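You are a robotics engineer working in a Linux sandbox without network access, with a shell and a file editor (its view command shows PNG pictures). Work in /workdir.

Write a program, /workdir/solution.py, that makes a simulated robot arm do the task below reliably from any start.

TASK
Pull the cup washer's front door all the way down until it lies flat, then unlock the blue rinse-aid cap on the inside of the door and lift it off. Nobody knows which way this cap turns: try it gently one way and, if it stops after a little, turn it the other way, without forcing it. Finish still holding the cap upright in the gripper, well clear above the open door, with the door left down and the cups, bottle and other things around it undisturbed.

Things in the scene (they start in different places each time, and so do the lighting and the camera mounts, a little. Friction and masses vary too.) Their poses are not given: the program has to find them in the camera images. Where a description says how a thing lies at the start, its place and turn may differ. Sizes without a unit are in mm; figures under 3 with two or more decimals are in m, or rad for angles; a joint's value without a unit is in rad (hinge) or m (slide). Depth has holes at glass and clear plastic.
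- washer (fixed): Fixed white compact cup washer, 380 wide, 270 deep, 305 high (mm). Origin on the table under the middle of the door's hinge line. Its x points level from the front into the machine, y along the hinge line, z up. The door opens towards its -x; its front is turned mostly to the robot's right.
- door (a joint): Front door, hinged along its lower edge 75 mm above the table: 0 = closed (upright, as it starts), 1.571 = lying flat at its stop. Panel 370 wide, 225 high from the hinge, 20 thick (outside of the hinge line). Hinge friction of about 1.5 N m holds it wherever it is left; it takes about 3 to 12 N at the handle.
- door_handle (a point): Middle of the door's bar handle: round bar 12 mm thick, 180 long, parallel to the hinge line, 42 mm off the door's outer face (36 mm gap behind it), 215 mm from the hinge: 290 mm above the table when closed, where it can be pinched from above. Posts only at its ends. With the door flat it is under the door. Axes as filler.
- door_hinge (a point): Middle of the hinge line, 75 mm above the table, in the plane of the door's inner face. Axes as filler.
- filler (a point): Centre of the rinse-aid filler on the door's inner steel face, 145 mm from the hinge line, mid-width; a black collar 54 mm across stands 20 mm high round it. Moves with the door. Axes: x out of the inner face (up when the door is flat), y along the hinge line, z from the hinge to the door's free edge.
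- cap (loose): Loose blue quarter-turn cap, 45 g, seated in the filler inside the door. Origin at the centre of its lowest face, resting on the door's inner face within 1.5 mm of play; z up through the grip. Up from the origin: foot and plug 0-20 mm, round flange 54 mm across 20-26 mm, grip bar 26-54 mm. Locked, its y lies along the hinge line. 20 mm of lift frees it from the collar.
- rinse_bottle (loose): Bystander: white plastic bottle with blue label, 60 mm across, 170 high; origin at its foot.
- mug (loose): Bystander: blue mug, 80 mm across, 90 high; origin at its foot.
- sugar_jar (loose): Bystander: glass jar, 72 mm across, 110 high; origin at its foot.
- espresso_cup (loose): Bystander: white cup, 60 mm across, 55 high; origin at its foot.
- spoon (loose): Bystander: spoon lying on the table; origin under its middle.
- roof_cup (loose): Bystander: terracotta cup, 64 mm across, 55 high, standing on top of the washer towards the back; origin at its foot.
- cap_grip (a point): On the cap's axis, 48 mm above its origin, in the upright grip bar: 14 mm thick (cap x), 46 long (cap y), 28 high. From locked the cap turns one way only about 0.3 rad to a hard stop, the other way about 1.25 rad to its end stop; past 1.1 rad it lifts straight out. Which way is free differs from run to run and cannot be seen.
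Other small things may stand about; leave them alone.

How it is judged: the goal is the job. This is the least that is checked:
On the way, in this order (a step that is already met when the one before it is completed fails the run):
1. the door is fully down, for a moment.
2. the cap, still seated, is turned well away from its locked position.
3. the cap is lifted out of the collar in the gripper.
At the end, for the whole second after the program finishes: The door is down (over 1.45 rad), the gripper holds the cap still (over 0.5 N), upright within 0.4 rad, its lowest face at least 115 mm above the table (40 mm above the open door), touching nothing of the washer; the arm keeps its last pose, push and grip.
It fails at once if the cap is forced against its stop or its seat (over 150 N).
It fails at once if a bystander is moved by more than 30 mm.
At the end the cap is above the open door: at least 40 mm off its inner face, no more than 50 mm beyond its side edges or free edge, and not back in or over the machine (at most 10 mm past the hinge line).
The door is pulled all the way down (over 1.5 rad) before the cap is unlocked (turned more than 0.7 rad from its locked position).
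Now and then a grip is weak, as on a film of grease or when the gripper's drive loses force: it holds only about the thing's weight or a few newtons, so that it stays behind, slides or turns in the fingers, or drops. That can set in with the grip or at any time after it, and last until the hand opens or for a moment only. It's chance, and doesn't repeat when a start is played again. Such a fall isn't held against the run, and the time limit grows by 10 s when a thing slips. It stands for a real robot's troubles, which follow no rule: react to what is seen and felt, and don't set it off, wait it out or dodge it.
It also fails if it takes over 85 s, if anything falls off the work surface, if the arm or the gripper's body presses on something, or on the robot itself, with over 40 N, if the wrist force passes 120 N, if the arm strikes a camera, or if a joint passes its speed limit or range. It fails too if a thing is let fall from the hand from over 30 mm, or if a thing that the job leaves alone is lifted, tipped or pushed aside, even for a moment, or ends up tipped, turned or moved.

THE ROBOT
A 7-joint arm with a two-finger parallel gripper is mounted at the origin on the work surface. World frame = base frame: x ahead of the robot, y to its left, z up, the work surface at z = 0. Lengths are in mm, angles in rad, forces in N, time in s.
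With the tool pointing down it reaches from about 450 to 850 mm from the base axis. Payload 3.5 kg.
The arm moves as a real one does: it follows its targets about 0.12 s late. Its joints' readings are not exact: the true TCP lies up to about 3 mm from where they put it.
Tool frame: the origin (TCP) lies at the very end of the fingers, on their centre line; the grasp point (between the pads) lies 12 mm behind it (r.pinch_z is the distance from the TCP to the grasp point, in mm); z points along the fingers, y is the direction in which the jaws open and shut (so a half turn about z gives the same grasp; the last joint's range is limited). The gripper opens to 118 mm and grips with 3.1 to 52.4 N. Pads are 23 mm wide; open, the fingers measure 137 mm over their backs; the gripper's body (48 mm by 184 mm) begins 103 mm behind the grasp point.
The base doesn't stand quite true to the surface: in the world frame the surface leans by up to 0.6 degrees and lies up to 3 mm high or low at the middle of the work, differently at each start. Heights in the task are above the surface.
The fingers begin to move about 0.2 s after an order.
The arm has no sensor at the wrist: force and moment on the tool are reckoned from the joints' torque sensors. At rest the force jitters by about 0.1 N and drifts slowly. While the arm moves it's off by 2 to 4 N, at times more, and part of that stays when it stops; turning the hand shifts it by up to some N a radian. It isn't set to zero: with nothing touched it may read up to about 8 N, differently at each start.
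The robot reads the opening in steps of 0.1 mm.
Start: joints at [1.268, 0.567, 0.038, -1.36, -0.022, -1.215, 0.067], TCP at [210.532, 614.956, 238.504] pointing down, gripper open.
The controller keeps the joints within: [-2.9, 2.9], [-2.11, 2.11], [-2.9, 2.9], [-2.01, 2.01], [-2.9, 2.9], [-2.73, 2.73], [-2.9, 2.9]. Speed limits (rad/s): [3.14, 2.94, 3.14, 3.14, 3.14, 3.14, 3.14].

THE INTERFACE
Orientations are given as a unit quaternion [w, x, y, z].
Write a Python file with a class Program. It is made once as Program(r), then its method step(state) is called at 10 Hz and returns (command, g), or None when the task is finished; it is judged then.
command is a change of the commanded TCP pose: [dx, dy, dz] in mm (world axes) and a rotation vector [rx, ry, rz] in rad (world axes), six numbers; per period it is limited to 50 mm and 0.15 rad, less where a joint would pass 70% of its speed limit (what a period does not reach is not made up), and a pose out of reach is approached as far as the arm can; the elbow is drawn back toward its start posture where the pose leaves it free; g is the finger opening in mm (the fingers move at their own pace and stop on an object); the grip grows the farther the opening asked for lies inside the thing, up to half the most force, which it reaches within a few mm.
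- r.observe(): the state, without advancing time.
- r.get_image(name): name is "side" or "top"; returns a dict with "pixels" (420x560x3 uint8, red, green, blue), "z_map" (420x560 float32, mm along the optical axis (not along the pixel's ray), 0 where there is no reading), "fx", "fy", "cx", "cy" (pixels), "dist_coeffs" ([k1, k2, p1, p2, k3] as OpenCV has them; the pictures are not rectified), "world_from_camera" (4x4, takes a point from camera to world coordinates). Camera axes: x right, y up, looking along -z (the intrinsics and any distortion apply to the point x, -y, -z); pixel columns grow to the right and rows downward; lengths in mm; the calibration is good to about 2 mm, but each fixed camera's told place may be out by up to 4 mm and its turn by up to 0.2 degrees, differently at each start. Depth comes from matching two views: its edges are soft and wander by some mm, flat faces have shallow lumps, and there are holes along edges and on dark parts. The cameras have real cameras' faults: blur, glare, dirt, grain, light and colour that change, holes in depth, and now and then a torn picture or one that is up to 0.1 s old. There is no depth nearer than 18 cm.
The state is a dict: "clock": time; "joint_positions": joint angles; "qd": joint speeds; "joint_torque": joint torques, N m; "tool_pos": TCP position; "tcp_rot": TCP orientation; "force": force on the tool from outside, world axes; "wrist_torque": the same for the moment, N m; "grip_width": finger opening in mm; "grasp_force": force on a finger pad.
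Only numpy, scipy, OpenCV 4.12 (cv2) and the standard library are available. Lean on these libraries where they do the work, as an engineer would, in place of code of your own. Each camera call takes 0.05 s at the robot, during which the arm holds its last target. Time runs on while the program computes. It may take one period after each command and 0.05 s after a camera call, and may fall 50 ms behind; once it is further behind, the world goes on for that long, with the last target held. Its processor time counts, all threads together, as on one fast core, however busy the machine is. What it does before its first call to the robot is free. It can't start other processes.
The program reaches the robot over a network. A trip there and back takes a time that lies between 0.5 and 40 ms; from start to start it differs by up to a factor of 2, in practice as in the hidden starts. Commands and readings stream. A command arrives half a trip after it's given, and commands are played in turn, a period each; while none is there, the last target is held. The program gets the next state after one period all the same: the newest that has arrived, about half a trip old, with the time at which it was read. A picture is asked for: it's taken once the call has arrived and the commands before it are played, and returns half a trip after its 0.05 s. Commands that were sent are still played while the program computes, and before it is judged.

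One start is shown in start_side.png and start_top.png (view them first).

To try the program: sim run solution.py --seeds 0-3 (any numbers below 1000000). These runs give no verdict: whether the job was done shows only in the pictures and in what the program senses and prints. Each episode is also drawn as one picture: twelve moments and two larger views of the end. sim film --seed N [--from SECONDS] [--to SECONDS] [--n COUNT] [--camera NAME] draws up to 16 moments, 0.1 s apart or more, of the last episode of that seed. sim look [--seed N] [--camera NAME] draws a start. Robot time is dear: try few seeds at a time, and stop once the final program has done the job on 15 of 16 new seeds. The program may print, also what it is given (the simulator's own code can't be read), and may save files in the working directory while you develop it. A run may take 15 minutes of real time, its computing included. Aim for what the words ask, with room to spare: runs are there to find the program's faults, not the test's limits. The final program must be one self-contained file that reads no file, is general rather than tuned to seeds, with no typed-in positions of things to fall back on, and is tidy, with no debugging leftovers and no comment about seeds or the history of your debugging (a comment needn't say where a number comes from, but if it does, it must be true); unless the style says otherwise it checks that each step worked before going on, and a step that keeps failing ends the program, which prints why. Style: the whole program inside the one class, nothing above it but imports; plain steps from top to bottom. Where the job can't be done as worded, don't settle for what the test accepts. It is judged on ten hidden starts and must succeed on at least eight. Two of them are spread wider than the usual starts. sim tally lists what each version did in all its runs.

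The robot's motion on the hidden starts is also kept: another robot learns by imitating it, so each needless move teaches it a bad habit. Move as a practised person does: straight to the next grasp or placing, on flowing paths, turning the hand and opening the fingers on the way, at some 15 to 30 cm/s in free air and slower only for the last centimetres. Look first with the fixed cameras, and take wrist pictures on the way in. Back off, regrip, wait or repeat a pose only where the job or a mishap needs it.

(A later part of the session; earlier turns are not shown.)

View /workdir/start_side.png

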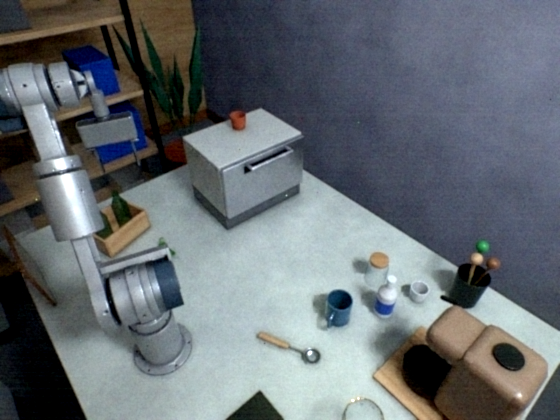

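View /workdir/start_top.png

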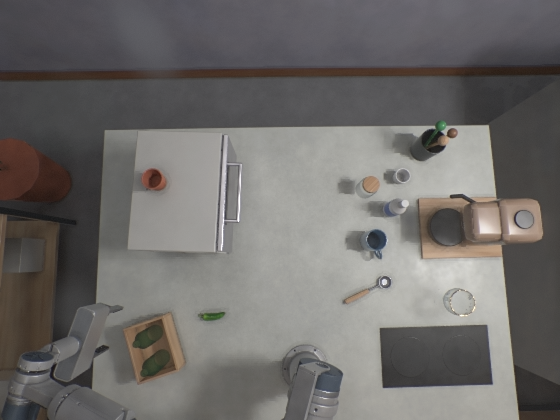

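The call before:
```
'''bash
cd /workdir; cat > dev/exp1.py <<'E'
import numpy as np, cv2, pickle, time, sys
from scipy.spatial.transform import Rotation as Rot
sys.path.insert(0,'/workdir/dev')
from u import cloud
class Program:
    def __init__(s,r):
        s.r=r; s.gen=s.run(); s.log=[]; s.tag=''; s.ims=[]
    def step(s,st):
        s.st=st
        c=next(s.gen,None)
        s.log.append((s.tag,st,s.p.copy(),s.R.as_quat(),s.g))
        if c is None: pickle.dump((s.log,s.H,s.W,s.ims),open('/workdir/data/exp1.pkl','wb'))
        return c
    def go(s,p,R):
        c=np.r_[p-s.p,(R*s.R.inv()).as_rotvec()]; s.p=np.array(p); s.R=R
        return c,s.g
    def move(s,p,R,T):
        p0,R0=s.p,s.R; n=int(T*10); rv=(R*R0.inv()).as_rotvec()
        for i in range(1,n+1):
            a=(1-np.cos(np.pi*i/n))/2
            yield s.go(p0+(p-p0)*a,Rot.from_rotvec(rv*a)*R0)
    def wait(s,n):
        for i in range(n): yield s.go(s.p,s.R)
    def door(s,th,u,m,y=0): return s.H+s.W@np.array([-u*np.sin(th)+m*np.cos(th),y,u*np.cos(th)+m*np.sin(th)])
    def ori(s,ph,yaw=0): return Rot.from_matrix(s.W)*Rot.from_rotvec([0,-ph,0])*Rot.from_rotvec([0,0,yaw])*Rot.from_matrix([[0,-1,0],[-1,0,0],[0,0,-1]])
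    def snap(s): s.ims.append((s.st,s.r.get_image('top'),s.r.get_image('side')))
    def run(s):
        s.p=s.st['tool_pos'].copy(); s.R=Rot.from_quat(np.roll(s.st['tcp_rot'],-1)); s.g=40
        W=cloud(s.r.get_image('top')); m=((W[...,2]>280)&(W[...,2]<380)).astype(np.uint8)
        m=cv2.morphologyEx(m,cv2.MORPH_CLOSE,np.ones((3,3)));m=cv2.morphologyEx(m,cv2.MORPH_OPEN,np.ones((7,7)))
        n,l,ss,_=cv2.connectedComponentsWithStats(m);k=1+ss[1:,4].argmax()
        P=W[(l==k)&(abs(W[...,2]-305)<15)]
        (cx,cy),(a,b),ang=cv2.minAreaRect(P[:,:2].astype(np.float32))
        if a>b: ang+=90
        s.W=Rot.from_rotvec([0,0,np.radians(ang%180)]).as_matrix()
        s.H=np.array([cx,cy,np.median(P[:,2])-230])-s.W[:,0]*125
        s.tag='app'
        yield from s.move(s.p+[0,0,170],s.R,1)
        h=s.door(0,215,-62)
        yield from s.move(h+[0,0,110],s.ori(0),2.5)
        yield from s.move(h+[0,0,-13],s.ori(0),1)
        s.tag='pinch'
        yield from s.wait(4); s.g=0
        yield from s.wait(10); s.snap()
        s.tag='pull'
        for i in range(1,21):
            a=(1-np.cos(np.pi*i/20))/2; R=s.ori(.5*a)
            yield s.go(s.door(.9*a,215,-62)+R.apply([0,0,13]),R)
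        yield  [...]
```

```bash
cd /workdir; python3 dev/show.py data/exp1.pkl hop cap turn lift
```

```text
seed 1: ran (32.22 s)
  peaks (forces smoothed over 0.04 s; joint_speed as a share of its limit): {'wrist_N': 39.53, 'joint_speed': 0.29}
seed 1 drawn, picture: /workdir/pics/film_7_1.png
1 run
 4.57 pinch   c  -62.0    0.0  202.0 | m  -60.8   -0.2  210.1 | F   1.2   3.9  -1.6 | Tz -0.16 j7 -0.55 yaw  0.00 -0.00 g  40  40.0  0.0
 4.67 pinch   c  -62.0    0.0  202.0 | m  -61.2   -0.1  204.6 | F   1.1   5.2  -0.1 | Tz -0.19 j7 -0.24 yaw  0.00  0.00 g  40  40.0  0.0
 4.77 pinch   c  -62.0    0.0  202.0 | m  -61.5   -0.3  202.9 | F   1.7   5.2   0.7 | Tz -0.16 j7  0.04 yaw  0.00  0.00 g  40  40.0  0.0
 4.87 pinch   c  -62.0    0.0  202.0 | m  -61.6   -0.4  201.9 | F   1.2   4.6   1.2 | Tz -0.18 j7  0.05 yaw  0.00  0.00 g  40  40.0  0.0
 4.97 pinch   c  -62.0    0.0  202.0 | m  -61.7   -0.3  201.0 | F   0.5   4.8   0.9 | Tz -0.22 j7  0.05 yaw  0.00  0.00 g   0  40.0  0.0
 5.07 pinch   c  -62.0    0.0  202.0 | m  -61.7   -0.2  200.5 | F   0.8   4.7   1.1 | Tz -0.20 j7  0.06 yaw  0.00  0.00 g   0  40.0  0.0
 5.17 pinch   c  -62.0    0.0  202.0 | m  -61.8   -0.2  201.1 | F   1.5   4.4   1.9 | Tz -0.14 j7  0.00 yaw  0.00  0.00 g   0  40.0  0.0
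 5.27 pinch   c  -62.0    0.0  202.0 | m  -61.8   -0.2  202.0 | F   2.1   4.4   1.6 | Tz -0.10 j7  0.08 yaw  0.00 -0.00 g   0  30.6  0.0
 5.37 pinch   c  -62.0    0.0  202.0 | m  -69.4   -0.3  202.1 | F  -9.4   2.6  -2.5 | Tz -0.06 j7  0.13 yaw  0.00 -0.00 g   0  11.5 26.8
 5.47 pinch   c  -62.0    0.0  202.0 | m  -69.4   -0.3  202.1 | F -14.2   2.2  -4.7 | Tz -0.08 j7  0.14 yaw  0.00 -0.00 g   0  11.5 26.2
 5.57 pinch   c  -62.0    0.0  202.0 | m  -69.3   -0.2  202.2 | F -14.5   0.9  -5.9 | Tz -0.03 j7  0.17 yaw  0.00 -0.00 g   0  11.5 26.2
 5.67 pinch   c  -62.0    0.0  202.0 | m  -69.3   -0.2  202.2 | F -14.9   1.6  -5.5 | Tz -0.04 j7  0.16 yaw  0.00 -0.00 g   0  11.5 26.2
 5.77 pinch   c  -62.0    0.0  202.0 | m  -69.4   -0.2  202.2 | F -14.9   1.4  -5.8 | Tz -0.05 j7  0.17 yaw  0.00 -0.00 g   0  11.5 26.2
 5.87 pinch   c  -62.0    0.0  202.0 | m  -69.4   -0.2  202.2 | F -15.0   1.5  -5.7 | Tz -0.06 j7  0.13 yaw  0.00 -0.00 g   0  11.5 26.2
 5.97 pull    c  -63.2    0.0  201.7 | m  -69.3   -0.2  202.2 | F -14.8   1.8  -5.5 | Tz -0.05 j7  0.19 yaw -0.00 -0.00 g   0  11.5 26.2
 6.22 pull    c  -66.6    0.0  200.6 | m  -69.4   -0.2  202.2 | F -13.7   2.0  -4.5 | Tz -0.05 j7  0.08 yaw  0.00 -0.00 g   0  11.5 26.2
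 6.32 pull    c  -72.1   -0.0  198.7 | m  -69.4   -0.2  202.1 | F  -6.3   5.4   0.5 | Tz -0.05 j7 -0.70 yaw  0.00 -0.00 g   0  11.5 26.2
 6.42 pull    c  -79.6    0.0  195.9 | m  -69.3   -0.3  202.1 | F   0.6   8.2  11.5 | Tz -0.15 j7 -0.77 yaw -0.00 -0.00 g   0  11.5 26.2
 6.52 pull    c  -88.8    0.0  192.0 | m  -70.9   -0.3  201.6 | F   3.6   8.0  14.5 | Tz -0.20 j7 -0.96 yaw -0.00  0.00 g   0  11.5 26.2
 6.62 pull    c  -99.3    0.0  186.9 | m  -77.4   -0.4  199.5 | F   3.7   7.3  15.7 | Tz -0.13 j7 -0.87 yaw -0.00  0.00 g   0  11.5 26.2
 6.72 pull    c -110.7   -0.0  180.6 | m  -85.7   -0.5  196.5 | F   4.5   7.3  11.8 | Tz -0.16 j7 -0.91 yaw  0.00  0.00 g   0  11.5 26.2
 6.82 pull    c -122.6   -0.0  172.9 | m  -94.1   -0.7  193.1 | F   9.1   4.0   3.8 | Tz -0.09 j7 -0.83 yaw -0.00  0.00 g   0  11.5 26.2
 6.92 pull    c -134.5    0.0  164.0 | m -104.5   -0.9  188.3 | F   6.3   4.0   7.0 | Tz -0.18 j7 -0.98 yaw -0.00  0.00 g   0  11.5 26.2
 7.02 pull    c -146.1    0.0  154.0 | m -117.2   -1.1  181.5 | F   2.8   3.2   8.3 | Tz -0.29 j7 -1.05 yaw  0.00  0.00 g   0  11.5 26.2
 7.12 pull    c -157.0   -0.0  143.3 | m -129.9   -1.2  173.1 | F   2.8   5.5  10.2 | Tz -0.28 j7 -1.05 yaw  0.00  0.00 g   0  11.5 26.2
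 7.22 pull    c -166.8    0.0  132.0 | m -142.4   -1.4  163.6 | F   0.8   4.1   9.7 | Tz -0.31 j7 -1.06 yaw -0.00  0.00 g   0  11.5 26.2
 7.32 pull    c -175.4   -0.0  120.7 | m -154.3   -1.5  153.1 | F  -0.3   4.4   9.9 | Tz -0.28 j7 -1.08 yaw  0.00  0.00 g   0  11.5 26.2
 7.42 pull    c -182.7    0.0  109.8 | m -165.2   -1.6  141.8 | F  -1.6   5.0   8.1 | Tz -0.30 j7 -1.15 yaw -0.00  0.00 g   0  11.5 26.2
 7.52 pull    c -188.6   -0.0   99.7 | m -174.9   -1.7  130.2 | F  -1.8   5.2   9.4 | Tz -0.24 j7 -0.95 yaw -0.00  0.00 g   0  11.5 26.2
 7.62 pull    c -193.2   -0.0   90.8 | m -183.3   -1.8  118.7 | F  -3.0   2.5   6.5 | Tz -0.33 j7 -0.99 yaw  0.00  0.00 g   0  11.5 26.2
 7.72 pull    c -196.6    0.0   83.5 | m -190.3   -1.8  107.8 | F  -6.2  -4.0   9.0 | Tz -0.82 j7 -0.93 yaw  0.00  0.00 g   0  11.5 26.2
 7.82 pull    c -198.9    0.0   78.1 | m -195.8   -1.9   97.9 | F  -8.2  -6.0   8.5 | Tz -1.09 j7 -0.95 yaw  0.00 -0.00 g   0  11.5 26.2
 7.92 pull    c -200.3    0.0   74.8 | m -200.0   -1.9   89.5 | F -10.3  -7.9   6.9 | Tz -1.41 j7 -1.02 yaw -0.00 -0.00 g   0  11.5 26.2
 8.02 pull    c -200.7   -0.0   73.7 | m -203.0   -1.9   83.0 | F -10.7 -10.8   6.9 | Tz -1.50 j7 -0.92 yaw -0.00 -0.00 g   0  11.5 26.2
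 8.12 pull    c -200.7   -0.0   73.7 | m -204.7   -1.9   78.8 | F  -9.8  -8.9   7.4 | Tz -1.42 j7 -0.87 yaw -0.00 -0.00 g   0  11.5 26.2
 8.22 pull    c -200.7   -0.0   73.7 | m -205.5   -1.9   76.9 | F  -9.2  -9.1   6.7 | Tz -1.32 j7 -0.83 yaw -0.00 -0.00 g   0  11.5 26.2
 8.32 pull    c -200.7   -0.0   73.7 | m -205.5   -2.0   76.8 | F  -9.3  -1.2   4.4 | Tz -0.63 j7 -0.65 yaw -0.00 -0.00 g   0  11.5 26.2
 8.42 pull    c -200.7   -0.0   73.7 | m -205.5   -2.0   76.8 | F  -7.9   4.5   1.1 | Tz -0.09 j7 -0.22 yaw -0.00 -0.00 g   0  11.5 26.2
 8.52 rel     c -200.7   -0.0   73.7 | m -205.5   -2.0   76.8 | F  -7.8   7.9   4.7 | Tz  0.20 j7 -0.06 yaw -0.00 -0.00 g  30  11.5 26.2
 8.77 rel     c -200.7   -0.0   73.7 | m -205.5   -2.0   76.7 | F  -8.3   7.4   6.9 | Tz  0.17 j7 -0.02 yaw -0.00 -0.00 g  30  11.5 26.2
 8.87 rel     c -200.7   -0.0   73.7 | m -205.5   -2.0   76.7 | F  -7.9   8.7   7.0 | Tz  0.26 j7  0.00 yaw -0.00 -0.00 g  30  11.5 26.2
 8.97 rel     c -200.7   -0.0   73.7 | m -203.2   -1.8   76.3 | F   0.7   5.0  -2.5 | Tz -0.16 j7 -0.10 yaw -0.00  0.00 g  30  20.9  0.0
 9.07 rel     c -200.7   -0.0   73.7 | m -200.9   -1.9   76.3 | F  -0.0   4.0  -2.3 | Tz -0.21 j7 -0.18 yaw -0.00  0.00 g  30  28.9  0.0
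 9.17 rel     c -200.7   -0.0   73.7 | m -200.6   -1.8   76.2 | F  -1.0   4.2  -2.0 | Tz -0.26 j7 -0.21 yaw -0.00  0.00 g  30  29.8  0.0
 9.27 rel     c -202.0   -0.0   76.0 | m -200.7   -1.4   75.6 | F  -0.2   4.3  -2.3 | Tz -0.20 j7 -0.19 yaw -0.00  0.00 g  30  29.9  0.0
 9.37 rel     c -205.6   -0.0   82.7 | m -200.7   -1.0   75.0 | F   0.3   4.4  -1.9 | Tz -0.18 j7 -0.09 yaw -0.00  0.00 g  30  29.9  0.0
 9.47 rel     c -211.1   -0.0   92.6 | m -201.0    0.6   75.3 | F  -0.4   3.4  -2.3 | Tz -0.23 j7 -0.15 yaw -0.00 -0.00 g  30  29.9  0.0
 9.57 rel     c -217.5   -0.0  104.4 | m -202.2    4.1   76.9 | F   0.6   4.3  -2.8 | Tz -0.15 j7 -0.05 yaw -0.00 -0.01 g  30  29.9  0.0
 9.67 rel     c -223.9   -0.0  116.1 | m -207.5    3.2   85.6 | F   0.1   3.3  -2.4 | Tz -0.18 j7 -0.14 yaw -0.00 -0.01 g  30  29.9  0.0
 9.77 rel     c -229.4   -0.0  126.1 | m -214.5    1.4   98.8 | F   0.2   6.4  -1.2 | Tz -0.19 j7 -0.11 yaw -0.00 -0.00 g  30  29.9  0.0
 9.87 rel     c -233.0   -0.0  132.8 | m -221.4    0.5  112.1 | F  -0.6   5.6  -3.6 | Tz -0.24 j7 -0.21 yaw -0.00 -0.00 g  30  29.9  0.0
 9.97 rel     c -234.3   -0.0  135.1 | m -227.4    0.1  123.2 | F  -1.3   5.2  -4.4 | Tz -0.28 j7 -0.31 yaw -0.00 -0.00 g  30  29.9  0.0
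10.07 rel     c -231.6   -0.0  135.6 | m -231.7   -0.1  131.0 | F  -0.8   4.0  -2.3 | Tz -0.23 j7 -0.21 yaw -0.00 -0.00 g   0  29.9  0.0
10.17 rel     c -223.8   -0.0  137.1 | m -233.8   -0.2  134.7 | F  -1.3   3.4  -1.4 | Tz -0.25 j7 -0.15 yaw -0.00 -0.00 g   0  29.9  0.0
10.27 rel     c -211.7   -0.0  139.5 | m -234.6    0.3  136.7 | F  -2.5   4.3  -3.1 | Tz -0.26 j7 -0.22 yaw -0.00 -0.00 g   0  29.9  0.0
10.37 rel     c -196.4   -0.0  142.5 | m -228.3   -2.0  138.8 | F  -1.8   3.1  -2.1 | Tz -0.28 j7 -0.14 yaw -0.00 -0.00 g   0  20.6  0.0
10.47 rel     c -179.5   -0.0  145.8 | m -216.4   -1.9  140.9 | F   0.3   3.1  -1.6 | Tz -0.12 j7  0.10 yaw -0.00 -0.00 g   0   3.6  0.0
10.57 rel     c -162.6   -0.0  149.1 | m -202.2   -2.0  144.0 | F  -0.2   4.7  -2.5 | Tz -0.20 j7 -0.02 yaw -0.00 -0.00 g   0   0.5  0.0
10.67 rel     c -147.3   -0.0  152.1 | m -185.5   -2.0  147.7 | F  -0.2   4.4  -1.4 | Tz -0.22 j7  0.10 yaw  0.00 -0.00 g   0   0.5  0.0
10.77 rel     c -135.2   -0.0  154.4 | m -167.9   -2.0  151.4 | F  -0.1   4.9  -0.8 | Tz -0.27 j7  0.06 yaw  0.00  0.00 g   0   0.5  0.0
10.87 rel     c -127.5    0.0  155.9 | m -151.3   -2.1  154.7 | F   1.3   3.1   0.3 | Tz -0.15 j7  0.26 yaw  0.00  0.00 g   0   0.5  0.0
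10.97 rel     c -124.8   -0.0  156.5 | m -137.3   -2.1  157.3 | F   2.1   4.3  -0.2 | Tz -0.14 j7  0.17 yaw  0.00  0.00 g   0   0.5  0.0
11.07 push    c -126.3    0.0  154.5 | m -127.1   -2.2  159.0 | F   2.1   3.3  -0.7 | Tz -0.14 j7  0.12 yaw  0.00  0.01 g   0   0.5  0.0
11.32 push    c -130.5    0.0  149.2 | m -123.8   -1.2  158.9 | F  -0.1   4.0  -0.6 | Tz -0.25 j7 -0.06 yaw  0.00  0.00 g   0   0.5  0.0
11.42 push    c -136.3    0.0  142.0 | m -125.4   -1.0  158.0 | F   0.3   3.6  -0.0 | Tz -0.22 j7 -0.77 yaw  0.00 -0.00 g   0   0.5  0.0
11.52 push    c -142.0    0.0  134.7 | m -127.3   -1.1  155.1 | F   0.6   3.3   0.7 | Tz -0.22 j7 -0.85 yaw  0.00  0.00 g   0   0.5  0.0
11.62 push    c -146.2    0.0  129.4 | m -132.3   -0.9  147.7 | F   0.9   4.8  -0.6 | Tz -0.21 j7 -0.85 yaw  0.00  0.00 g   0   0.5  0.0
11.72 push    c -147.8    0.0  127.5 | m -139.3   -0.5  139.1 | F   0.6   4.7  -1.0 | Tz -0.20 j7 -0.78 yaw  0.00  0.00 g   0   0.5  0.0
11.82 push    c -148.3    0.0  126.9 | m -144.7   -0.1  132.3 | F   0.1   5.4  -1.1 | Tz -0.25 j7 -0.86 yaw  0.00  0.00 g   0   0.5  0.0
11.92 push    c -149.8   -0.0  125.1 | m -147.4   -0.0  128.9 | F  -0.2   4.4  -0.9 | Tz -0.26 j7 -0.81 yaw  0.00  0.00 g   0   0.5  0.0
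12.02 push    c -152.3    0.0  122.1 | m -148.2   -0.2  127.9 | F  -0.5   4.1  -0.3 | Tz -0.30 j7 -0.93 yaw  0.00  0.00 g   0   0.5  0.0
12.12 push    c -155.5    0.0  117.9 | m -149.2   -0.4  126.7 | F  -0.3   4.1   0.3 | Tz -0.28 j7 -0.89 yaw  0.00  0.00 g   0   0.5  0.0
12.22 push    c -159.4   -0.0  112.6 | m -151.1   -0.5  124.2 | F   2.1   4.9   4.8 | Tz -0.22 j7 -0.88 yaw  0.00  0.00 g   0   0.5  2.4
12.32 push    c -163.7   -0.0  106.2 | m -154.0   -0.5  120.5 | F   1.1   5.3   4.6 | Tz -0.26 j7 -0.81 yaw  0.00  0.00 g   0   0.5  1.7
12.42 push    c -168.2    0.0   98.8 | m -157.9   -0.5  115.3 | F   1.3   5.5   5.0 | Tz -0.23 j7 -0.83 yaw  0.00  0.00 g   0   0.5  1.6
12.52 push    c -172.7   -0.0   90.7 | m -162.2   -0.5  109.1 | F   2.2   5.4   6.4 | Tz -0.15 j7 -0.75 yaw  0.00  0.00 g   0   0.5  1.6
12.62 push    c -177.1   -0.0   81.8 | m -166.7   -0.4  102.0 | F   3.0   4.7   5.6 | Tz -0.05 j7 -0.65 yaw  0.00 -0.00 g   0   0.5  1.6
12.72 push    c -181.0   -0.0   72.6 | m -171.2   -0.4   94.0 | F   1.9   5.4   4.5 | Tz -0.16 j7 -0.82 yaw  0.00 -0.00 g   0   0.5  1.5
12.82 push    c -184.5    0.0   63.1 | m -175.7   -0.4   85.3 | F   1.5   4.4   3.3 | Tz -0.15 j7 -0.79 yaw  0.00 -0.00 g   0   0.5  1.5
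12.92 push    c -187.5    0.0   53.7 | m -179.8   -0.3   76.2 | F   0.9   3.2   2.7 | Tz -0.17 j7 -0.80 yaw  0.00 -0.00 g   0   0.5  1.4
13.02 push    c -189.8    0.0   44.7 | m -183.4   -0.3   66.8 | F  -1.0   3.9   4.2 | Tz -0.31 j7 -0.94 yaw  0.00 -0.00 g   0   0.5  1.4
13.12 push    c -191.6    0.0   36.3 | m -186.5   -0.3   57.4 | F   0.2   3.9   2.9 | Tz -0.21 j7 -0.83 yaw  0.00 -0.00 g   0   0.5  1.3
13.22 push    c -192.9    0.0   28.7 | m -189.0   -0.2   48.2 | F   0.3   4.8   4.0 | Tz -0.19 j7 -0.86 yaw  0.00 -0.00 g   0   0.5  1.3
13.32 push    c -193.7   -0.0   22.2 | m -191.0   -0.2   39.6 | F   1.3   3.2   3.7 | Tz -0.07 j7 -0.69 yaw  0.00 -0.00 g   0   0.5  1.2
13.42 push    c -194.3   -0.0   16.9 | m -192.4   -0.1   31.8 | F  -0.3   3.5   3.9 | Tz -0.18 j7 -0.79 yaw  0.00 -0.00 g   0   0.5  1.2
13.52 push    c -194.6   -0.0   13.0 | m -193.4   -0.1   24.9 | F   0.8   2.9   3.7 | Tz -0.06 j7 -0.72 yaw  0.00 -0.00 g   0   0.5  1.1
13.62 push    c -194.7    0.0   10.7 | m -194.0   -0.0   19.3 | F  -0.3   4.0   2.0 | Tz -0.16 j7 -0.78 yaw  0.00 -0.00 g   0   0.5  1.1
13.72 push    c -194.7   -0.0    9.9 | m -194.4   -0.0   15.0 | F   0.4   3.8   1.7 | Tz -0.08 j7 -0.71 yaw  0.00 -0.00 g   0   0.5  1.0
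13.82 press   c -194.7   -0.0    9.9 | m -194.6    0.0   12.2 | F   0.1   2.6   0.8 | Tz -0.08 j7 -0.69 yaw  0.00 -0.00 g   0   0.5  1.0
13.92 press   c -194.7   -0.0    9.9 | m -194.6    0.0   10.9 | F   1.2   3.8   0.1 | Tz -0.05 j7 -0.62 yaw  0.00 -0.00 g   0   0.5  0.9
14.02 press   c -194.7   -0.0    9.9 | m -194.7    0.0   10.7 | F   1.7   4.0   0.4 | Tz -0.06 j7 -0.74 yaw  0.00 -0.00 g   0   0.5  1.0
14.12 press   c -194.7   -0.0    9.9 | m -194.7    0.0   10.7 | F   2.4   3.9   0.5 | Tz -0.06 j7 -0.65 yaw  0.00 -0.00 g   0   0.5  1.0
14.22 press   c -194.7   -0.0    8.9 | m -194.7    0.0   10.7 | F   3.3   3.6   0.4 | Tz -0.06 j7 -0.60 yaw  0.00 -0.00 g   0   0.5  1.0
14.32 press   c -194.7   -0.0    7.9 | m -194.8    0.0   10.7 | F   4.3   4.0   0.4 | Tz -0.06 j7 -0.62 yaw  0.00 -0.00 g   0   0.5  1.0
14.42 press   c -194.7   -0.0    6.9 | m -195.0   -0.0   10.0 | F   4.3   4.7   0.4 | Tz -0.09 j7 -0.70 yaw  0.00 -0.00 g   0   0.5  1.0
14.52 press   c -194.7   -0.0    5.9 | m -195.4   -0.1    9.0 | F   4.3   5.5   0.3 | Tz -0.09 j7 -0.72 yaw  0.00 -0.00 g   0   0.5  1.0
14.62 press   c -194.7   -0.0    4.9 | m -195.7   -0.1    7.9 | F   4.7   4.2   0.2 | Tz -0.05 j7 -0.60 yaw  0.00 -0.00 g   0   0.5  1.0
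14.72 press   c -194.7   -0.0    3.9 | m -195.8   -0.1    6.9 | F   4.5   3.7   1.0 | Tz -0.06 j7 -0.68 yaw  0.00 -0.00 g   0   0.5  1.0
14.82 press   c -194.7   -0.0    2.9 | m -195.8   -0.1    6.0 | F   2.9   4.0   1.1 | Tz -0.07 j7 -0.70 yaw  0.00 -0.00 g   0   0.5  1.0
14.92 press   c -194.7   -0.0    1.9 | m -195.8   -0.1    5.0 | F   2.7   4.7   1.4 | Tz -0.01 j7 -0.66 yaw  0.00 -0.00 g   0   0.5  1.0
15.02 press   c -194.7   -0.0    0.9 | m -195.8   -0.1    4.1 | F   0.3   4.5   1.5 | Tz -0.09 j7 -0.74 yaw  0.00 -0.00 g   0   0.5  1.0
15.12 press   c -194.7   -0.0   -0.1 | m -195.7   -0.1    3.1 | F  -0.8   5.2   2.0 | Tz -0.18 j7 -0.83 yaw  0.00 -0.00 g   0   0.5  1.0
15.22 press   c -194.7   -0.0   -1.1 | m -195.2   -0.1    2.0 | F  -0.8   4.8   1.6 | Tz -0.15 j7 -0.76 yaw  0.00 -0.00 g   0   0.5  1.1
15.32 press   c -194.7   -0.0   -2.1 | m -195.0   -0.1    1.1 | F  -0.3   5.9   8.7 | Tz -0.15 j7 -0.72 yaw  0.00 -0.00 g   0   0.5  5.2
15.42 press   c -194.7   -0.0   -3.1 | m -195.0   -0.1    1.0 | F   1.0   7.4  18.2 | Tz -0.17 j7 -0.80 yaw  0.00 -0.00 g   0   0.5  9.6
15.52 press   c -194.7   -0.0   -3.1 | m -195.0   -0.1    0.9 | F   2.3   8.9  29.6 | Tz -0.20 j7 -0.81 yaw  0.00  0.00 g   0   0.5 15.3
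15.62 press   c -194.7   -0.0   -3.1 | m -195.0   -0.1    0.8 | F   3.0  10.7  38.2 | Tz -0.21 j7 -0.73 yaw  0.00 -0.00 g   0   0.5 19.7
15.72 press   c -194.7   -0.0   -3.1 | m -195.0   -0.1    0.8 | F   2.9  11.1  37.8 | Tz -0.21 j7 -0.83 yaw  0.00 -0.00 g   0   0.5 19.5
15.82 press   c -194.7   -0.0   -3.1 | m -195.0   -0.1    0.8 | F   2.7  10.2  36.1 | Tz -0.19 j7 -0.79 yaw  0.00 -0.00 g   0   0.5 18.7
a.png
b.png
film_7_1.png
```

```text
15.92 hop     c -194.7   -0.0    0.1 | m -195.0   -0.1    0.9 | F   2.8  10.9  35.7 | Tz -0.21 j7 -0.84 yaw  0.00 -0.00 g   0   0.5 18.5
16.02 hop     c -194.7   -0.0    9.3 | m -195.0   -0.1    0.9 | F   2.4  10.2  34.5 | Tz -0.21 j7 -0.83 yaw  0.00 -0.00 g   0   0.5 17.8
16.12 hop     c -194.7   -0.0   23.1 | m -195.0   -0.1    0.9 | F   2.3   9.3  32.5 | Tz -0.22 j7 -0.77 yaw  0.00 -0.00 g   0   0.5 16.9
16.22 hop     c -194.7   -0.0   39.4 | m -194.4    1.6    2.4 | F   1.1   5.1  -0.7 | Tz -0.18 j7 -0.71 yaw  0.00 -0.00 g   0   0.5  0.0
16.32 hop     c -194.7   -0.0   55.7 | m -193.7    5.1   12.2 | F   1.9   4.6  -1.3 | Tz -0.12 j7 -0.41 yaw  0.00 -0.00 g   0   0.5  0.0
16.42 hop     c -194.7   -0.0   69.5 | m -193.1    2.6   29.8 | F   0.0   4.3   1.1 | Tz -0.27 j7 -0.30 yaw  0.00  0.00 g   0   0.5  0.0
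16.52 hop     c -194.7   -0.0   78.7 | m -192.6    1.9   46.6 | F   1.8   5.1   0.5 | Tz -0.13 j7  0.14 yaw  0.00  0.00 g   0   0.5  0.0
16.62 hop     c -194.7   -0.0   81.9 | m -192.2    1.7   61.3 | F   2.5   4.9   0.7 | Tz -0.07 j7  0.12 yaw  0.00  0.00 g   0   0.5  0.0
16.72 hop     c -192.9   -0.0   81.8 | m -192.2    0.9   73.1 | F   0.9   5.9   1.3 | Tz -0.24 j7 -0.07 yaw  0.00 -0.00 g  40   0.5  0.0
16.97 hop     c -187.5    0.0   81.6 | m -193.9    0.3   81.6 | F   1.0   5.3  -0.3 | Tz -0.21 j7 -0.03 yaw  0.00 -0.00 g  40   0.5  0.0
17.07 hop     c -179.4   -0.0   81.3 | m -193.2    0.3   81.6 | F   0.6   5.2  -0.2 | Tz -0.20 j7  0.07 yaw  0.00 -0.00 g  40   0.5  0.0
17.17 hop     c -169.9   -0.0   80.9 | m -189.3   -0.5   82.2 | F   1.8   5.1   1.1 | Tz -0.11 j7  0.15 yaw  0.00 -0.00 g  40   9.8  0.0
17.27 hop     c -160.4    0.0   80.6 | m -182.3   -1.7   83.3 | F   0.9   5.3   0.7 | Tz -0.20 j7  0.07 yaw  0.00 -0.00 g  40  31.1  0.0
17.37 hop     c -152.3   -0.0   80.3 | m -173.3   -2.0   83.8 | F   0.9   2.8  -1.1 | Tz -0.15 j7  0.08 yaw  0.00 -0.00 g  40  38.9  0.0
17.47 hop     c -146.9    0.0   80.0 | m -163.7   -0.8   82.7 | F   1.2   3.5   0.7 | Tz -0.16 j7  0.10 yaw  0.00 -0.00 g  40  39.9  0.0
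17.57 hop     c -145.0    0.0   80.0 | m -155.3   -0.5   81.9 | F   1.3   4.9  -0.1 | Tz -0.19 j7  0.05 yaw  0.00 -0.00 g  40  40.0  0.0
17.67 hop     c -145.0    0.0   78.1 | m -149.1   -0.2   81.4 | F   1.7   4.9  -0.5 | Tz -0.16 j7 -0.03 yaw  0.00 -0.00 g  40  40.0  0.0
17.77 hop     c -145.0    0.0   72.9 | m -146.1   -0.2   81.1 | F   2.8   4.8  -0.4 | Tz -0.07 j7  0.11 yaw  0.00 -0.00 g  40  40.0  0.0
17.87 hop     c -145.0   -0.0   65.2 | m -145.6   -0.4   80.5 | F   2.8   4.2   0.5 | Tz -0.05 j7  0.14 yaw  0.00 -0.00 g  40  40.0  0.0
17.97 hop     c -145.0    0.0   56.0 | m -145.7   -1.1   78.6 | F   2.6   5.1   0.4 | Tz -0.08 j7  0.07 yaw  0.00 -0.00 g  40  40.0  0.0
18.07 hop     c -145.0    0.0   46.8 | m -145.8   -1.1   71.7 | F   1.9   4.9   0.4 | Tz -0.13 j7 -0.17 yaw  0.00 -0.00 g  40  40.0  0.0
18.17 hop     c -145.0    0.0   39.0 | m -146.0   -0.6   61.4 | F   0.0   4.6   1.2 | Tz -0.26 j7 -0.64 yaw  0.00 -0.00 g  40  40.0  0.0
18.27 hop     c -145.0    0.0   33.8 | m -146.1   -0.2   51.1 | F  -0.3   4.2   0.3 | Tz -0.29 j7 -0.88 yaw  0.00 -0.00 g  40  40.0  0.0
18.37 hop     c -145.0    0.0   32.0 | m -146.3   -0.0   42.5 | F   0.7   5.1   0.7 | Tz -0.21 j7 -0.83 yaw  0.00  0.00 g  40  40.0  0.0
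18.47 cap     c -145.0    0.0   32.0 | m -145.8    0.1   36.3 | F   0.3   5.8   0.2 | Tz -0.27 j7 -0.87 yaw  0.00 -0.00 g  40  40.0  0.0
18.57 cap     c -145.0    0.0   32.0 | m -145.6    0.1   33.3 | F   0.6   5.5  -0.1 | Tz -0.24 j7 -0.84 yaw  0.00 -0.00 g  40  40.0  0.0
18.67 cap     c -145.0    0.0   32.0 | m -145.4   -0.2   32.8 | F   0.2   4.9   0.2 | Tz -0.22 j7 -0.82 yaw  0.00 -0.00 g  40  40.0  0.0
18.77 cap     c -145.0    0.0   32.0 | m -144.8   -0.3   32.8 | F   0.4   4.8  -0.3 | Tz -0.25 j7 -0.86 yaw  0.00  0.00 g  40  40.0  0.0
18.87 cap     c -145.0    0.0   32.0 | m -144.5   -0.3   32.7 | F   0.1   4.7  -0.2 | Tz -0.26 j7 -0.87 yaw  0.00  0.00 g   0  40.0  0.0
18.97 cap     c -145.0    0.0   32.0 | m -144.3   -0.3   32.7 | F  -0.4   4.7  -0.1 | Tz -0.30 j7 -0.93 yaw  0.00  0.00 g   0  40.0  0.0
19.07 cap     c -145.0    0.0   32.0 | m -144.2   -0.3   32.7 | F  -0.5   4.8  -0.2 | Tz -0.32 j7 -0.93 yaw  0.00  0.00 g   0  40.0  0.0
19.17 cap     c -145.0    0.0   32.0 | m -144.1   -0.3   32.7 | F  -0.6   4.9  -0.0 | Tz -0.32 j7 -0.95 yaw  0.00  0.00 g   0  30.6  0.0
19.27 cap     c -145.0    0.0   32.0 | m -149.3   -0.2   33.4 | F -20.1   3.4   8.7 | Tz -0.29 j7 -0.86 yaw  0.00  0.00 g   0  14.2 26.0
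19.37 cap     c -145.0    0.0   32.0 | m -149.4   -0.2   33.4 | F -16.0   3.1   5.2 | Tz -0.27 j7 -0.96 yaw  0.00  0.00 g   0  14.2 25.9
19.47 cap     c -145.0    0.0   32.0 | m -148.9   -0.2   33.4 | F -10.8   3.2   1.5 | Tz -0.30 j7 -0.96 yaw  0.00  0.00 g   0  14.7 12.0
19.57 cap     c -145.0    0.0   32.0 | m -148.4   -0.1   33.3 | F -10.8   3.4   1.0 | Tz -0.30 j7 -0.97 yaw  0.00 -0.00 g   0  15.3  9.4
19.67 cap     c -145.0    0.0   32.0 | m -148.4   -0.1   33.3 | F -10.7   3.5   1.0 | Tz -0.30 j7 -0.95 yaw  0.00 -0.00 g   0  15.3  9.3
19.77 cap     c -145.0    0.0   32.0 | m -148.4   -0.1   33.3 | F -10.7   3.6   0.9 | Tz -0.32 j7 -0.98 yaw  0.00 -0.00 g   0  15.3  9.3
19.87 turn1   c -145.0    0.0   32.0 | m -148.4   -0.1   33.3 | F -10.8   3.6   0.9 | Tz -0.32 j7 -0.97 yaw  0.03  0.00 g   0  15.3  9.3
20.12 turn1   c -145.0    0.0   32.0 | m -148.4   -0.1   33.3 | F -10.6   3.4   1.0 | Tz -0.32 j7 -0.97 yaw  0.06  0.00 g   0  15.3  9.3
20.22 turn1   c -145.0    0.0   32.0 | m -148.2   -0.2   33.2 | F -15.6   4.5   2.0 | Tz -0.39 j7 -1.10 yaw  0.09  0.02 g   0  15.4  9.3
20.32 turn1   c -145.0    0.0   32.0 | m -148.2    0.2   32.6 | F -15.9   3.6   0.7 | Tz -0.38 j7 -1.00 yaw  0.12  0.05 g   0  15.6  9.3
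20.42 turn1   c -145.0    0.0   32.0 | m -148.2    0.7   31.7 | F -15.5   2.9   0.8 | Tz -0.32 j7 -1.02 yaw  0.15  0.07 g   0  16.0  9.3
20.52 turn1   c -145.0    0.0   32.0 | m -148.3    0.7   31.0 | F -16.3   3.0   2.2 | Tz -0.38 j7 -1.07 yaw  0.18  0.10 g   0  16.5  9.3
20.62 turn1   c -145.0    0.0   32.0 | m -148.4    0.8   30.3 | F -17.5   2.7   5.7 | Tz -0.47 j7 -1.12 yaw  0.21  0.13 g   0  17.1 10.3
20.72 turn1   c -145.0    0.0   32.0 | m -147.9    0.9   30.1 | F -15.7   4.1   7.5 | Tz -0.48 j7 -1.09 yaw  0.21  0.16 g   0  18.9  9.4
20.82 turn1   c -145.0    0.0   32.0 | m -147.4    0.9   30.2 | F -15.7   4.0   6.5 | Tz -0.49 j7 -1.16 yaw  0.21  0.19 g   0  20.6  9.3
20.92 turn1   c -145.0    0.0   32.0 | m -147.3    0.9   30.2 | F -15.4   4.3   5.5 | Tz -0.47 j7 -1.13 yaw  0.21  0.20 g   0  20.9  9.3
21.02 turn1   c -145.0    0.0   32.0 | m -147.3    0.9   30.2 | F -15.4   3.8   5.8 | Tz -0.47 j7 -1.11 yaw  0.21  0.21 g   0  21.0  9.3
21.12 turn-1  c -145.0    0.0   32.0 | m -147.3    0.9   30.2 | F -15.6   3.9   5.8 | Tz -0.48 j7 -1.09 yaw  0.18  0.21 g   0  21.0  9.3
21.22 turn-1  c -145.0    0.0   32.0 | m -147.3    0.9   30.2 | F -15.8   3.5   5.7 | Tz -0.49 j7 -0.35 yaw  0.15  0.21 g   0  21.0  9.3
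21.32 turn-1  c -145.0    0.0   32.0 | m -148.1    1.2   30.4 | F -15.6   2.2   4.3 | Tz -0.36 j7 -0.11 yaw  0.12  0.19 g   0  18.8  8.8
21.42 turn-1  c -145.0    0.0   32.0 | m -148.7    2.2   30.7 | F -14.0   2.4   1.9 | Tz -0.37 j7 -0.12 yaw  0.09  0.16 g   0  17.2  9.2
21.52 turn-1  c -145.0    0.0   32.0 | m -148.7    3.0   31.0 | F -13.3   2.7   1.5 | Tz -0.30 j7 -0.09 yaw  0.06  0.13 g   0  16.6  9.3
21.62 turn-1  c -145.0    0.0   32.0 | m -148.7    3.9   31.1 | F -13.8   2.6   2.4 | Tz -0.33 j7 -0.04 yaw  0.03  0.10 g   0  16.0  9.3
21.72 turn-1  c -145.0    0.0   32.0 | m -148.7    3.7   31.1 | F -13.3   3.8   2.3 | Tz -0.29 j7 -0.08 yaw  0.00  0.07 g   0  15.6  9.3
21.82 turn-1  c -145.0    0.0   32.0 | m -148.7    3.7   31.0 | F -12.1   3.2   2.8 | Tz -0.15 j7  0.09 yaw -0.03  0.04 g   0  15.4  9.3
21.92 turn-1  c -145.0    0.0   32.0 | m -148.6    3.7   30.9 | F -12.2   5.4   2.7 | Tz -0.19 j7  0.05 yaw -0.06  0.01 g   0  15.4  9.3
22.02 turn-1  c -145.0    0.0   32.0 | m -148.5    3.6   30.8 | F -12.6   5.9   1.1 | Tz -0.18 j7  0.05 yaw -0.09 -0.02 g   0  15.4  9.3
22.12 turn-1  c -145.0    0.0   32.0 | m -148.5    3.5   30.7 | F -12.0   5.5   1.6 | Tz -0.13 j7  0.07 yaw -0.12 -0.05 g   0  15.4  9.3
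22.22 turn-1  c -145.0    0.0   32.0 | m -148.3    3.3   30.7 | F -12.0   5.9   1.7 | Tz -0.16 j7  0.05 yaw -0.15 -0.08 g   0  15.4  9.3
22.32 turn-1  c -145.0    0.0   32.0 | m -148.2    3.2   30.7 | F -11.7   6.1   2.4 | Tz -0.17 j7  0.07 yaw -0.18 -0.11 g   0  15.4  9.3
22.42 turn-1  c -145.0    0.0   32.0 | m -148.1    3.1   30.6 | F -10.7   6.7   2.4 | Tz -0.17 j7  0.08 yaw -0.21 -0.14 g   0  15.3  9.3
22.52 turn-1  c -145.0    0.0   32.0 | m -148.0    3.0   30.6 | F -10.5   7.2   3.2 | Tz -0.19 j7  0.06 yaw -0.24 -0.17 g   0  15.3  9.3
22.62 turn-1  c -145.0    0.0   32.0 | m -147.8    2.8   30.5 | F  -9.0   8.1   2.9 | Tz -0.15 j7  0.11 yaw -0.27 -0.20 g   0  15.3  9.3
22.72 turn-1  c -145.0    0.0   32.0 | m -147.7    2.9   30.5 | F  -8.3   6.9   1.4 | Tz -0.11 j7  0.20 yaw -0.30 -0.23 g   0  15.3  9.3
22.82 turn-1  c -145.0    0.0   32.0 | m -147.6    2.9   30.4 | F  -9.1   6.5   1.8 | Tz -0.18 j7  0.12 yaw -0.33 -0.26 g   0  15.3  9.3
22.92 turn-1  c -145.0    0.0   32.0 | m -147.4    3.1   30.4 | F  -7.2   6.3   2.2 | Tz -0.07 j7  0.18 yaw -0.36 -0.29 g   0  15.1  9.3
23.02 turn-1  c -145.0    0.0   32.0 | m -147.2    3.2   30.3 | F  -6.3   7.9   2.3 | Tz -0.10 j7  0.17 yaw -0.39 -0.32 g   0  15.1  9.3
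23.12 turn-1  c -145.0    0.0   32.0 | m -147.1    3.4   30.2 | F  -6.3   8.4   2.4 | Tz -0.17 j7  0.12 yaw -0.42 -0.35 g   0  15.1  9.3
23.22 turn-1  c -145.0    0.0   32.0 | m -146.9    3.5   30.2 | F  -6.3   7.0   1.5 | Tz -0.13 j7  0.11 yaw -0.45 -0.38 g   0  15.0  9.3
23.32 turn-1  c -145.0    0.0   32.0 | m -146.7    3.6   30.1 | F  -6.3   8.2   1.6 | Tz -0.21 j7  0.06 yaw -0.48 -0.41 g   0  15.0  9.3
23.42 turn-1  c -145.0    0.0   32.0 | m -146.4    3.7   30.0 | F  -5.6   8.1   1.3 | Tz -0.22 j7  0.10 yaw -0.51 -0.44 g   0  14.8  9.3
23.52 turn-1  c -145.0    0.0   32.0 | m -146.2    3.8   30.0 | F  -4.5   8.2   0.9 | Tz -0.19 j7  0.10 yaw -0.54 -0.47 g   0  14.8  9.3
23.62 turn-1  c -145.0    0.0   32.0 | m -146.1    3.8   29.9 | F  -3.8   8.5   0.4 | Tz -0.18 j7  0.13 yaw -0.57 -0.50 g   0  14.7  9.3
23.72 turn-1  c -145.0    0.0   32.0 | m -145.9    3.9   29.9 | F  -4.0   8.4   0.3 | Tz -0.20 j7  0.11 yaw -0.60 -0.53 g   0  14.6  9.3
23.82 turn-1  c -145.0    0.0   32.0 | m -145.8    4.0   29.8 | F  -4.2   8.3   0.3 | Tz -0.23 j7  0.05 yaw -0.63 -0.56 g   0  14.5  9.3
23.92 turn-1  c -145.0    0.0   32.0 | m -145.6    4.1   29.8 | F  -3.8   8.8  -0.8 | Tz -0.25 j7 -0.01 yaw -0.66 -0.59 g   0  14.4  9.3
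24.02 turn-1  c -145.0    0.0   32.0 | m -145.5    4.1   29.7 | F  -2.6   9.5  -0.8 | Tz -0.28 j7  0.01 yaw -0.69 -0.62 g   0  14.2  9.3
24.12 turn-1  c -145.0    0.0   32.0 | m -145.3    4.1   29.7 | F  -2.9   9.5  -0.9 | Tz -0.32 j7 -0.05 yaw -0.72 -0.65 g   0  14.2  9.3
24.22 turn-1  c -145.0    0.0   32.0 | m -145.2    4.1   29.7 | F  -1.7   9.9  -0.3 | Tz -0.31 j7 -0.01 yaw -0.75 -0.68 g   0  14.1  9.3
24.32 turn-1  c -145.0    0.0   32.0 | m -145.1    4.0   29.7 | F  -1.7  10.9   0.5 | Tz -0.37 j7 -0.03 yaw -0.78 -0.71 g   0  13.9 26.1
24.42 turn-1  c -145.0    0.0   32.0 | m -144.9    3.8   29.7 | F  -0.2  10.9   0.1 | Tz -0.36 j7 -0.05 yaw -0.81 -0.74 g   0  13.9 26.1
24.52 turn-1  c -145.0    0.0   32.0 | m -144.7    3.7   29.7 | F   0.0   9.2  -0.9 | Tz -0.30 j7 -0.05 yaw -0.84 -0.77 g   0  13.9 26.1
24.62 turn-1  c -145.0    0.0   32.0 | m -144.6    3.5   29.7 | F   0.1   8.6  -0.5 | Tz -0.29 j7  0.01 yaw -0.87 -0.80 g   0  13.9 26.1
24.72 turn-1  c -145.0    0.0   32.0 | m -144.4    3.3   30.0 | F   1.1   9.1  -2.0 | Tz -0.31 j7 -0.03 yaw -0.90 -0.83 g   0  13.9 26.1
24.82 turn-1  c -145.0    0.0   32.0 | m -144.3    3.0   30.2 | F   0.6   9.7  -5.0 | Tz -0.33 j7 -0.04 yaw -0.93 -0.86 g   0  13.9 26.1
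24.92 turn-1  c -145.0    0.0   32.0 | m -144.1    2.7   30.5 | F   0.8   9.6  -6.8 | Tz -0.28 j7  0.04 yaw -0.96 -0.89 g   0  13.9 26.1
25.02 turn-1  c -145.0    0.0   32.0 | m -144.0    2.5   30.7 | F   1.2   9.3  -9.0 | Tz -0.25 j7  0.10 yaw -0.99 -0.92 g   0  13.9 26.1
25.12 turn-1  c -145.0    0.0   32.0 | m -143.9    2.2   31.0 | F   2.3   9.4  -8.9 | Tz -0.21 j7  0.06 yaw -1.02 -0.95 g   0  13.9 26.1
25.22 turn-1  c -145.0    0.0   32.0 | m -143.8    1.9   31.2 | F   3.7  10.5  -6.2 | Tz -0.27 j7  0.05 yaw -1.05 -0.98 g   0  13.9 26.1
25.32 turn-1  c -145.0    0.0   32.0 | m -144.5    1.0   32.1 | F   3.7  10.6  -0.7 | Tz -0.33 j7 -0.07 yaw -1.08 -1.01 g   0  13.9 26.1
25.42 turn-1  c -145.0    0.0   32.0 | m -144.3    0.8   32.4 | F   3.7  11.5  -1.5 | Tz -0.40 j7 -0.08 yaw -1.11 -1.04 g   0  13.9 26.1
25.52 turn-1  c -145.0    0.0   32.0 | m -143.9    0.7   32.6 | F   4.9  11.2  -0.9 | Tz -0.35 j7 -0.03 yaw -1.14 -1.07 g   0  13.9 26.1
25.62 turn-1  c -145.0    0.0   32.0 | m -143.7    0.5   32.5 | F   4.6  10.8  -1.2 | Tz -0.34 j7 -0.11 yaw -1.17 -1.10 g   0  13.9 26.1
25.72 turn-1  c -145.0    0.0   32.0 | m -143.8    0.2   32.5 | F   6.4   9.3  -1.1 | Tz -0.22 j7  0.08 yaw -1.20 -1.13 g   0  13.9 26.1
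25.82 turn-1  c -145.0    0.0   32.0 | m -144.0   -0.1   32.6 | F   6.9  10.1  -0.7 | Tz -0.31 j7 -0.02 yaw -1.23 -1.16 g   0  13.9 26.1
25.92 turn-1  c -145.0    0.0   32.0 | m -144.0   -0.4   32.7 | F   8.1  10.0  -1.2 | Tz -0.34 j7 -0.08 yaw -1.26 -1.19 g   0  13.9 26.1
26.02 turn-1  c -145.0    0.0   32.0 | m -144.2   -0.4   32.7 | F   6.4   9.1  -1.2 | Tz -0.26 j7 -0.00 yaw -1.29 -1.22 g   0  13.9 26.1
26.12 turn-1  c -145.0    0.0   32.0 | m -144.5   -0.2   32.7 | F   5.6  10.2  -2.3 | Tz -0.35 j7 -0.06 yaw -1.32 -1.25 g   0  13.9 26.1
26.22 turn-1  c -145.0    0.0   32.0 | m -144.7   -0.1   32.7 | F   7.6  10.4  -2.2 | Tz -0.32 j7 -0.03 yaw -1.35 -1.28 g   0  13.9 26.1
26.32 turn-1  c -145.0    0.0   32.0 | m -144.8   -0.0   32.7 | F   6.9   9.3  -1.8 | Tz -0.03 j7  0.29 yaw -1.35 -1.31 g   0  13.9 26.2
26.42 turn-1  c -145.0    0.0   32.0 | m -144.8   -0.1   32.7 | F   6.3  10.1  -1.9 | Tz  0.17 j7  0.48 yaw -1.35 -1.34 g   0  13.9 26.3
26.52 turn-1  c -145.0    0.0   32.0 | m -144.8   -0.1   32.7 | F   6.0   9.3  -2.6 | Tz  0.25 j7  0.53 yaw -1.35 -1.35 g   0  14.0 26.4
26.62 turn-1  c -145.0    0.0   32.0 | m -144.8   -0.3   32.6 | F   5.7  11.7   6.0 | Tz  0.22 j7  0.46 yaw -1.35 -1.35 g   0  14.0 26.4
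26.72 lift    c -145.0    0.0   34.0 | m -144.8   -0.6   32.0 | F   4.1  12.3   7.0 | Tz  0.07 j7  0.30 yaw -1.35 -1.35 g   0  14.0 26.3
26.97 lift    c -145.0    0.0   36.0 | m -145.0   -1.0   31.7 | F   3.6  15.1   1.0 | Tz  0.07 j7  0.35 yaw -1.35 -1.35 g   0  14.0 26.4
27.07 lift    c -145.0    0.0   38.0 | m -145.0   -0.9   32.0 | F   1.6  13.4 -12.7 | Tz  0.18 j7  0.37 yaw -1.35 -1.35 g   0  14.0 26.5
27.17 lift    c -145.0    0.0   40.0 | m -144.7   -0.6   33.3 | F   1.6  13.6 -10.3 | Tz  0.13 j7  0.40 yaw -1.35 -1.35 g   0  14.0 26.4
27.27 lift    c -145.0    0.0   42.0 | m -144.4   -0.3   35.7 | F   4.1  13.7  -4.4 | Tz -0.27 j7  0.01 yaw -1.35 -1.35 g   0  13.9 26.2
27.37 lift    c -145.0    0.0   44.0 | m -143.8   -1.9   38.3 | F   6.3   6.9  -2.2 | Tz -0.39 j7 -0.15 yaw -1.35 -1.35 g   0  13.9 26.1
27.47 lift    c -145.0    0.0   46.0 | m -143.5   -2.7   41.2 | F   6.8   7.0  -2.7 | Tz -0.40 j7 -0.20 yaw -1.35 -1.35 g   0  13.9 26.1
27.57 lift    c -145.0    0.0   48.0 | m -143.9   -2.3   44.0 | F   7.7   7.6  -2.1 | Tz -0.44 j7 -0.28 yaw -1.35 -1.35 g   0  13.9 26.1
27.67 lift    c -145.0    0.0   50.0 | m -144.3   -1.8   46.3 | F   7.3   7.1  -1.4 | Tz -0.41 j7 -0.23 yaw -1.35 -1.35 g   0  13.9 26.1
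27.77 lift    c -145.0    0.0   52.0 | m -145.0   -1.5   48.4 | F   6.9   6.4  -0.4 | Tz -0.39 j7 -0.17 yaw -1.35 -1.35 g   0  13.9 26.1
27.87 lift    c -145.0    0.0   54.0 | m -145.1   -0.9   50.3 | F   7.5   5.8  -0.7 | Tz -0.33 j7 -0.16 yaw -1.35 -1.35 g   0  13.9 26.1
27.97 lift    c -145.0    0.0   56.0 | m -145.0   -0.3   52.0 | F   8.1   5.9  -0.9 | Tz -0.35 j7 -0.16 yaw -1.35 -1.35 g   0  13.9 26.1
28.07 lift    c -145.0    0.0   58.0 | m -144.9    0.2   53.8 | F   6.8   5.3  -0.9 | Tz -0.29 j7 -0.10 yaw -1.35 -1.35 g   0  13.9 26.1
28.17 lift    c -145.0    0.0   60.0 | m -144.9    0.8   55.5 | F   6.9   4.9  -1.3 | Tz -0.26 j7 -0.00 yaw -1.35 -1.35 g   0  13.9 26.1
28.27 lift    c -145.0    0.0   62.0 | m -144.8    1.4   57.3 | F   6.6   4.7  -1.4 | Tz -0.24 j7  0.00 yaw -1.35 -1.35 g   0  13.9 26.1
28.37 lift    c -145.0    0.0   64.0 | m -144.8    2.0   59.0 | F   6.1   4.6  -1.6 | Tz -0.20 j7  0.02 yaw -1.35 -1.35 g   0  13.9 26.1
28.47 lift    c -145.0    0.0   66.0 | m -144.8    1.1   61.4 | F   5.4   4.9  -0.7 | Tz -0.27 j7 -0.09 yaw -1.35 -1.35 g   0  13.9 26.1
28.57 lift    c -145.0    0.0   68.0 | m -144.8    0.5   63.7 | F   5.8   5.8  -1.4 | Tz -0.34 j7 -0.15 yaw -1.35 -1.35 g   0  13.9 26.1
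28.67 lift    c -145.0    0.0   70.0 | m -144.8    0.2   65.9 | F   5.8   5.9  -2.0 | Tz -0.33 j7 -0.11 yaw -1.35 -1.35 g   0  13.9 26.1
28.77 lift    c -145.0    0.0   72.0 | m -144.8    0.1   67.9 | F   6.2   5.5  -2.4 | Tz -0.31 j7 -0.12 yaw -1.35 -1.35 g   0  13.9 26.1
28.87 lift    c -145.0    0.0   74.0 | m -144.8   -0.0   70.0 | F   6.8   5.8  -2.3 | Tz -0.35 j7 -0.13 yaw -1.35 -1.35 g   0  13.9 26.1
28.97 lift    c -145.0    0.0   76.0 | m -144.8   -0.1   72.0 | F   7.3   5.1  -2.9 | Tz -0.29 j7 -0.05 yaw -1.35 -1.35 g   0  13.9 26.1
29.07 lift    c -145.0    0.0   78.0 | m -144.8   -0.1   74.1 | F   8.1   4.4  -1.8 | Tz -0.23 j7 -0.03 yaw -1.35 -1.35 g   0  13.9 26.1
29.17 lift    c -145.0    0.0   80.0 | m -144.8   -0.2   76.1 | F   8.7   4.2  -2.4 | Tz -0.22 j7 -0.01 yaw -1.35 -1.35 g   0  13.9 26.1
29.27 lift    c -145.0    0.0   82.0 | m -144.8   -0.2   78.1 | F   8.0   4.9  -2.1 | Tz -0.26 j7 -0.02 yaw -1.35 -1.35 g   0  13.9 26.1
29.37 lift    c -145.0    0.0   84.0 | m -144.8   -0.2   80.1 | F   7.8   6.1  -1.5 | Tz -0.36 j7 -0.17 yaw -1.35 -1.35 g   0  13.9 26.1
29.47 lift    c -145.0    0.0   86.0 | m -144.8   -0.2   82.1 | F   7.7   5.6  -1.3 | Tz -0.33 j7 -0.11 yaw -1.35 -1.35 g   0  13.9 26.1
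29.57 lift    c -145.0    0.0   88.0 | m -144.8   -0.2   84.1 | F   7.7   5.1  -0.4 | Tz -0.28 j7 -0.04 yaw -1.35 -1.35 g   0  13.9 26.1
29.67 lift    c -145.0    0.0   90.0 | m -144.8   -0.2   86.1 | F   7.1   5.0  -0.7 | Tz -0.26 j7 -0.09 yaw -1.35 -1.35 g   0  13.9 26.1
29.77 lift    c -145.0    0.0   92.0 | m -144.8   -0.2   88.1 | F   6.4   6.5  -1.4 | Tz -0.39 j7 -0.18 yaw -1.35 -1.35 g   0  13.9 26.1
29.87 lift    c -145.0    0.0   94.0 | m -144.8   -0.2   90.1 | F   6.3   5.8  -1.2 | Tz -0.34 j7 -0.16 yaw -1.35 -1.35 g   0  13.9 26.1
29.97 lift    c -145.0    0.0   96.0 | m -144.8   -0.2   92.1 | F   6.9   6.2  -1.1 | Tz -0.38 j7 -0.18 yaw -1.35 -1.35 g   0  13.9 26.1
30.07 lift    c -145.0    0.0   98.0 | m -144.8   -0.2   94.1 | F   6.4   7.4  -0.6 | Tz -0.47 j7 -0.29 yaw -1.35 -1.35 g   0  13.9 26.1
30.17 lift    c -145.0    0.0  100.0 | m -144.8   -0.2   96.1 | F   6.9   7.0  -0.9 | Tz -0.44 j7 -0.16 yaw -1.35 -1.35 g   0  13.9 26.1
30.27 lift    c -145.0    0.0  102.0 | m -144.8   -0.2   98.1 | F   7.8   6.2  -1.6 | Tz -0.39 j7 -0.18 yaw -1.35 -1.35 g   0  13.9 26.1
30.37 lift    c -145.0    0.0  102.0 | m -144.8   -0.2  100.1 | F   8.1   6.4  -1.2 | Tz -0.39 j7 -0.19 yaw -1.35 -1.35 g   0  13.9 26.1
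30.47 lift    c -145.0    0.0  102.0 | m -144.8   -0.2  102.0 | F   9.0   5.3  -1.3 | Tz -0.30 j7 -0.07 yaw -1.35 -1.35 g   0  13.9 26.1
30.57 lift    c -145.0    0.0  102.0 | m -144.8   -0.3  102.8 | F   9.0   5.3  -1.3 | Tz -0.30 j7 -0.07 yaw -1.35 -1.35 g   0  13.9 26.1
30.67 lift    c -145.0    0.0  102.0 | m -144.8   -0.4  102.9 | F   9.2   5.3  -1.4 | Tz -0.31 j7 -0.08 yaw -1.35 -1.35 g   0  13.9 26.1
30.77 lift    c -145.0    0.0  102.0 | m -144.8   -0.6  102.9 | F   9.4   5.3  -1.5 | Tz -0.31 j7 -0.09 yaw -1.35 -1.35 g   0  13.9 26.1
```

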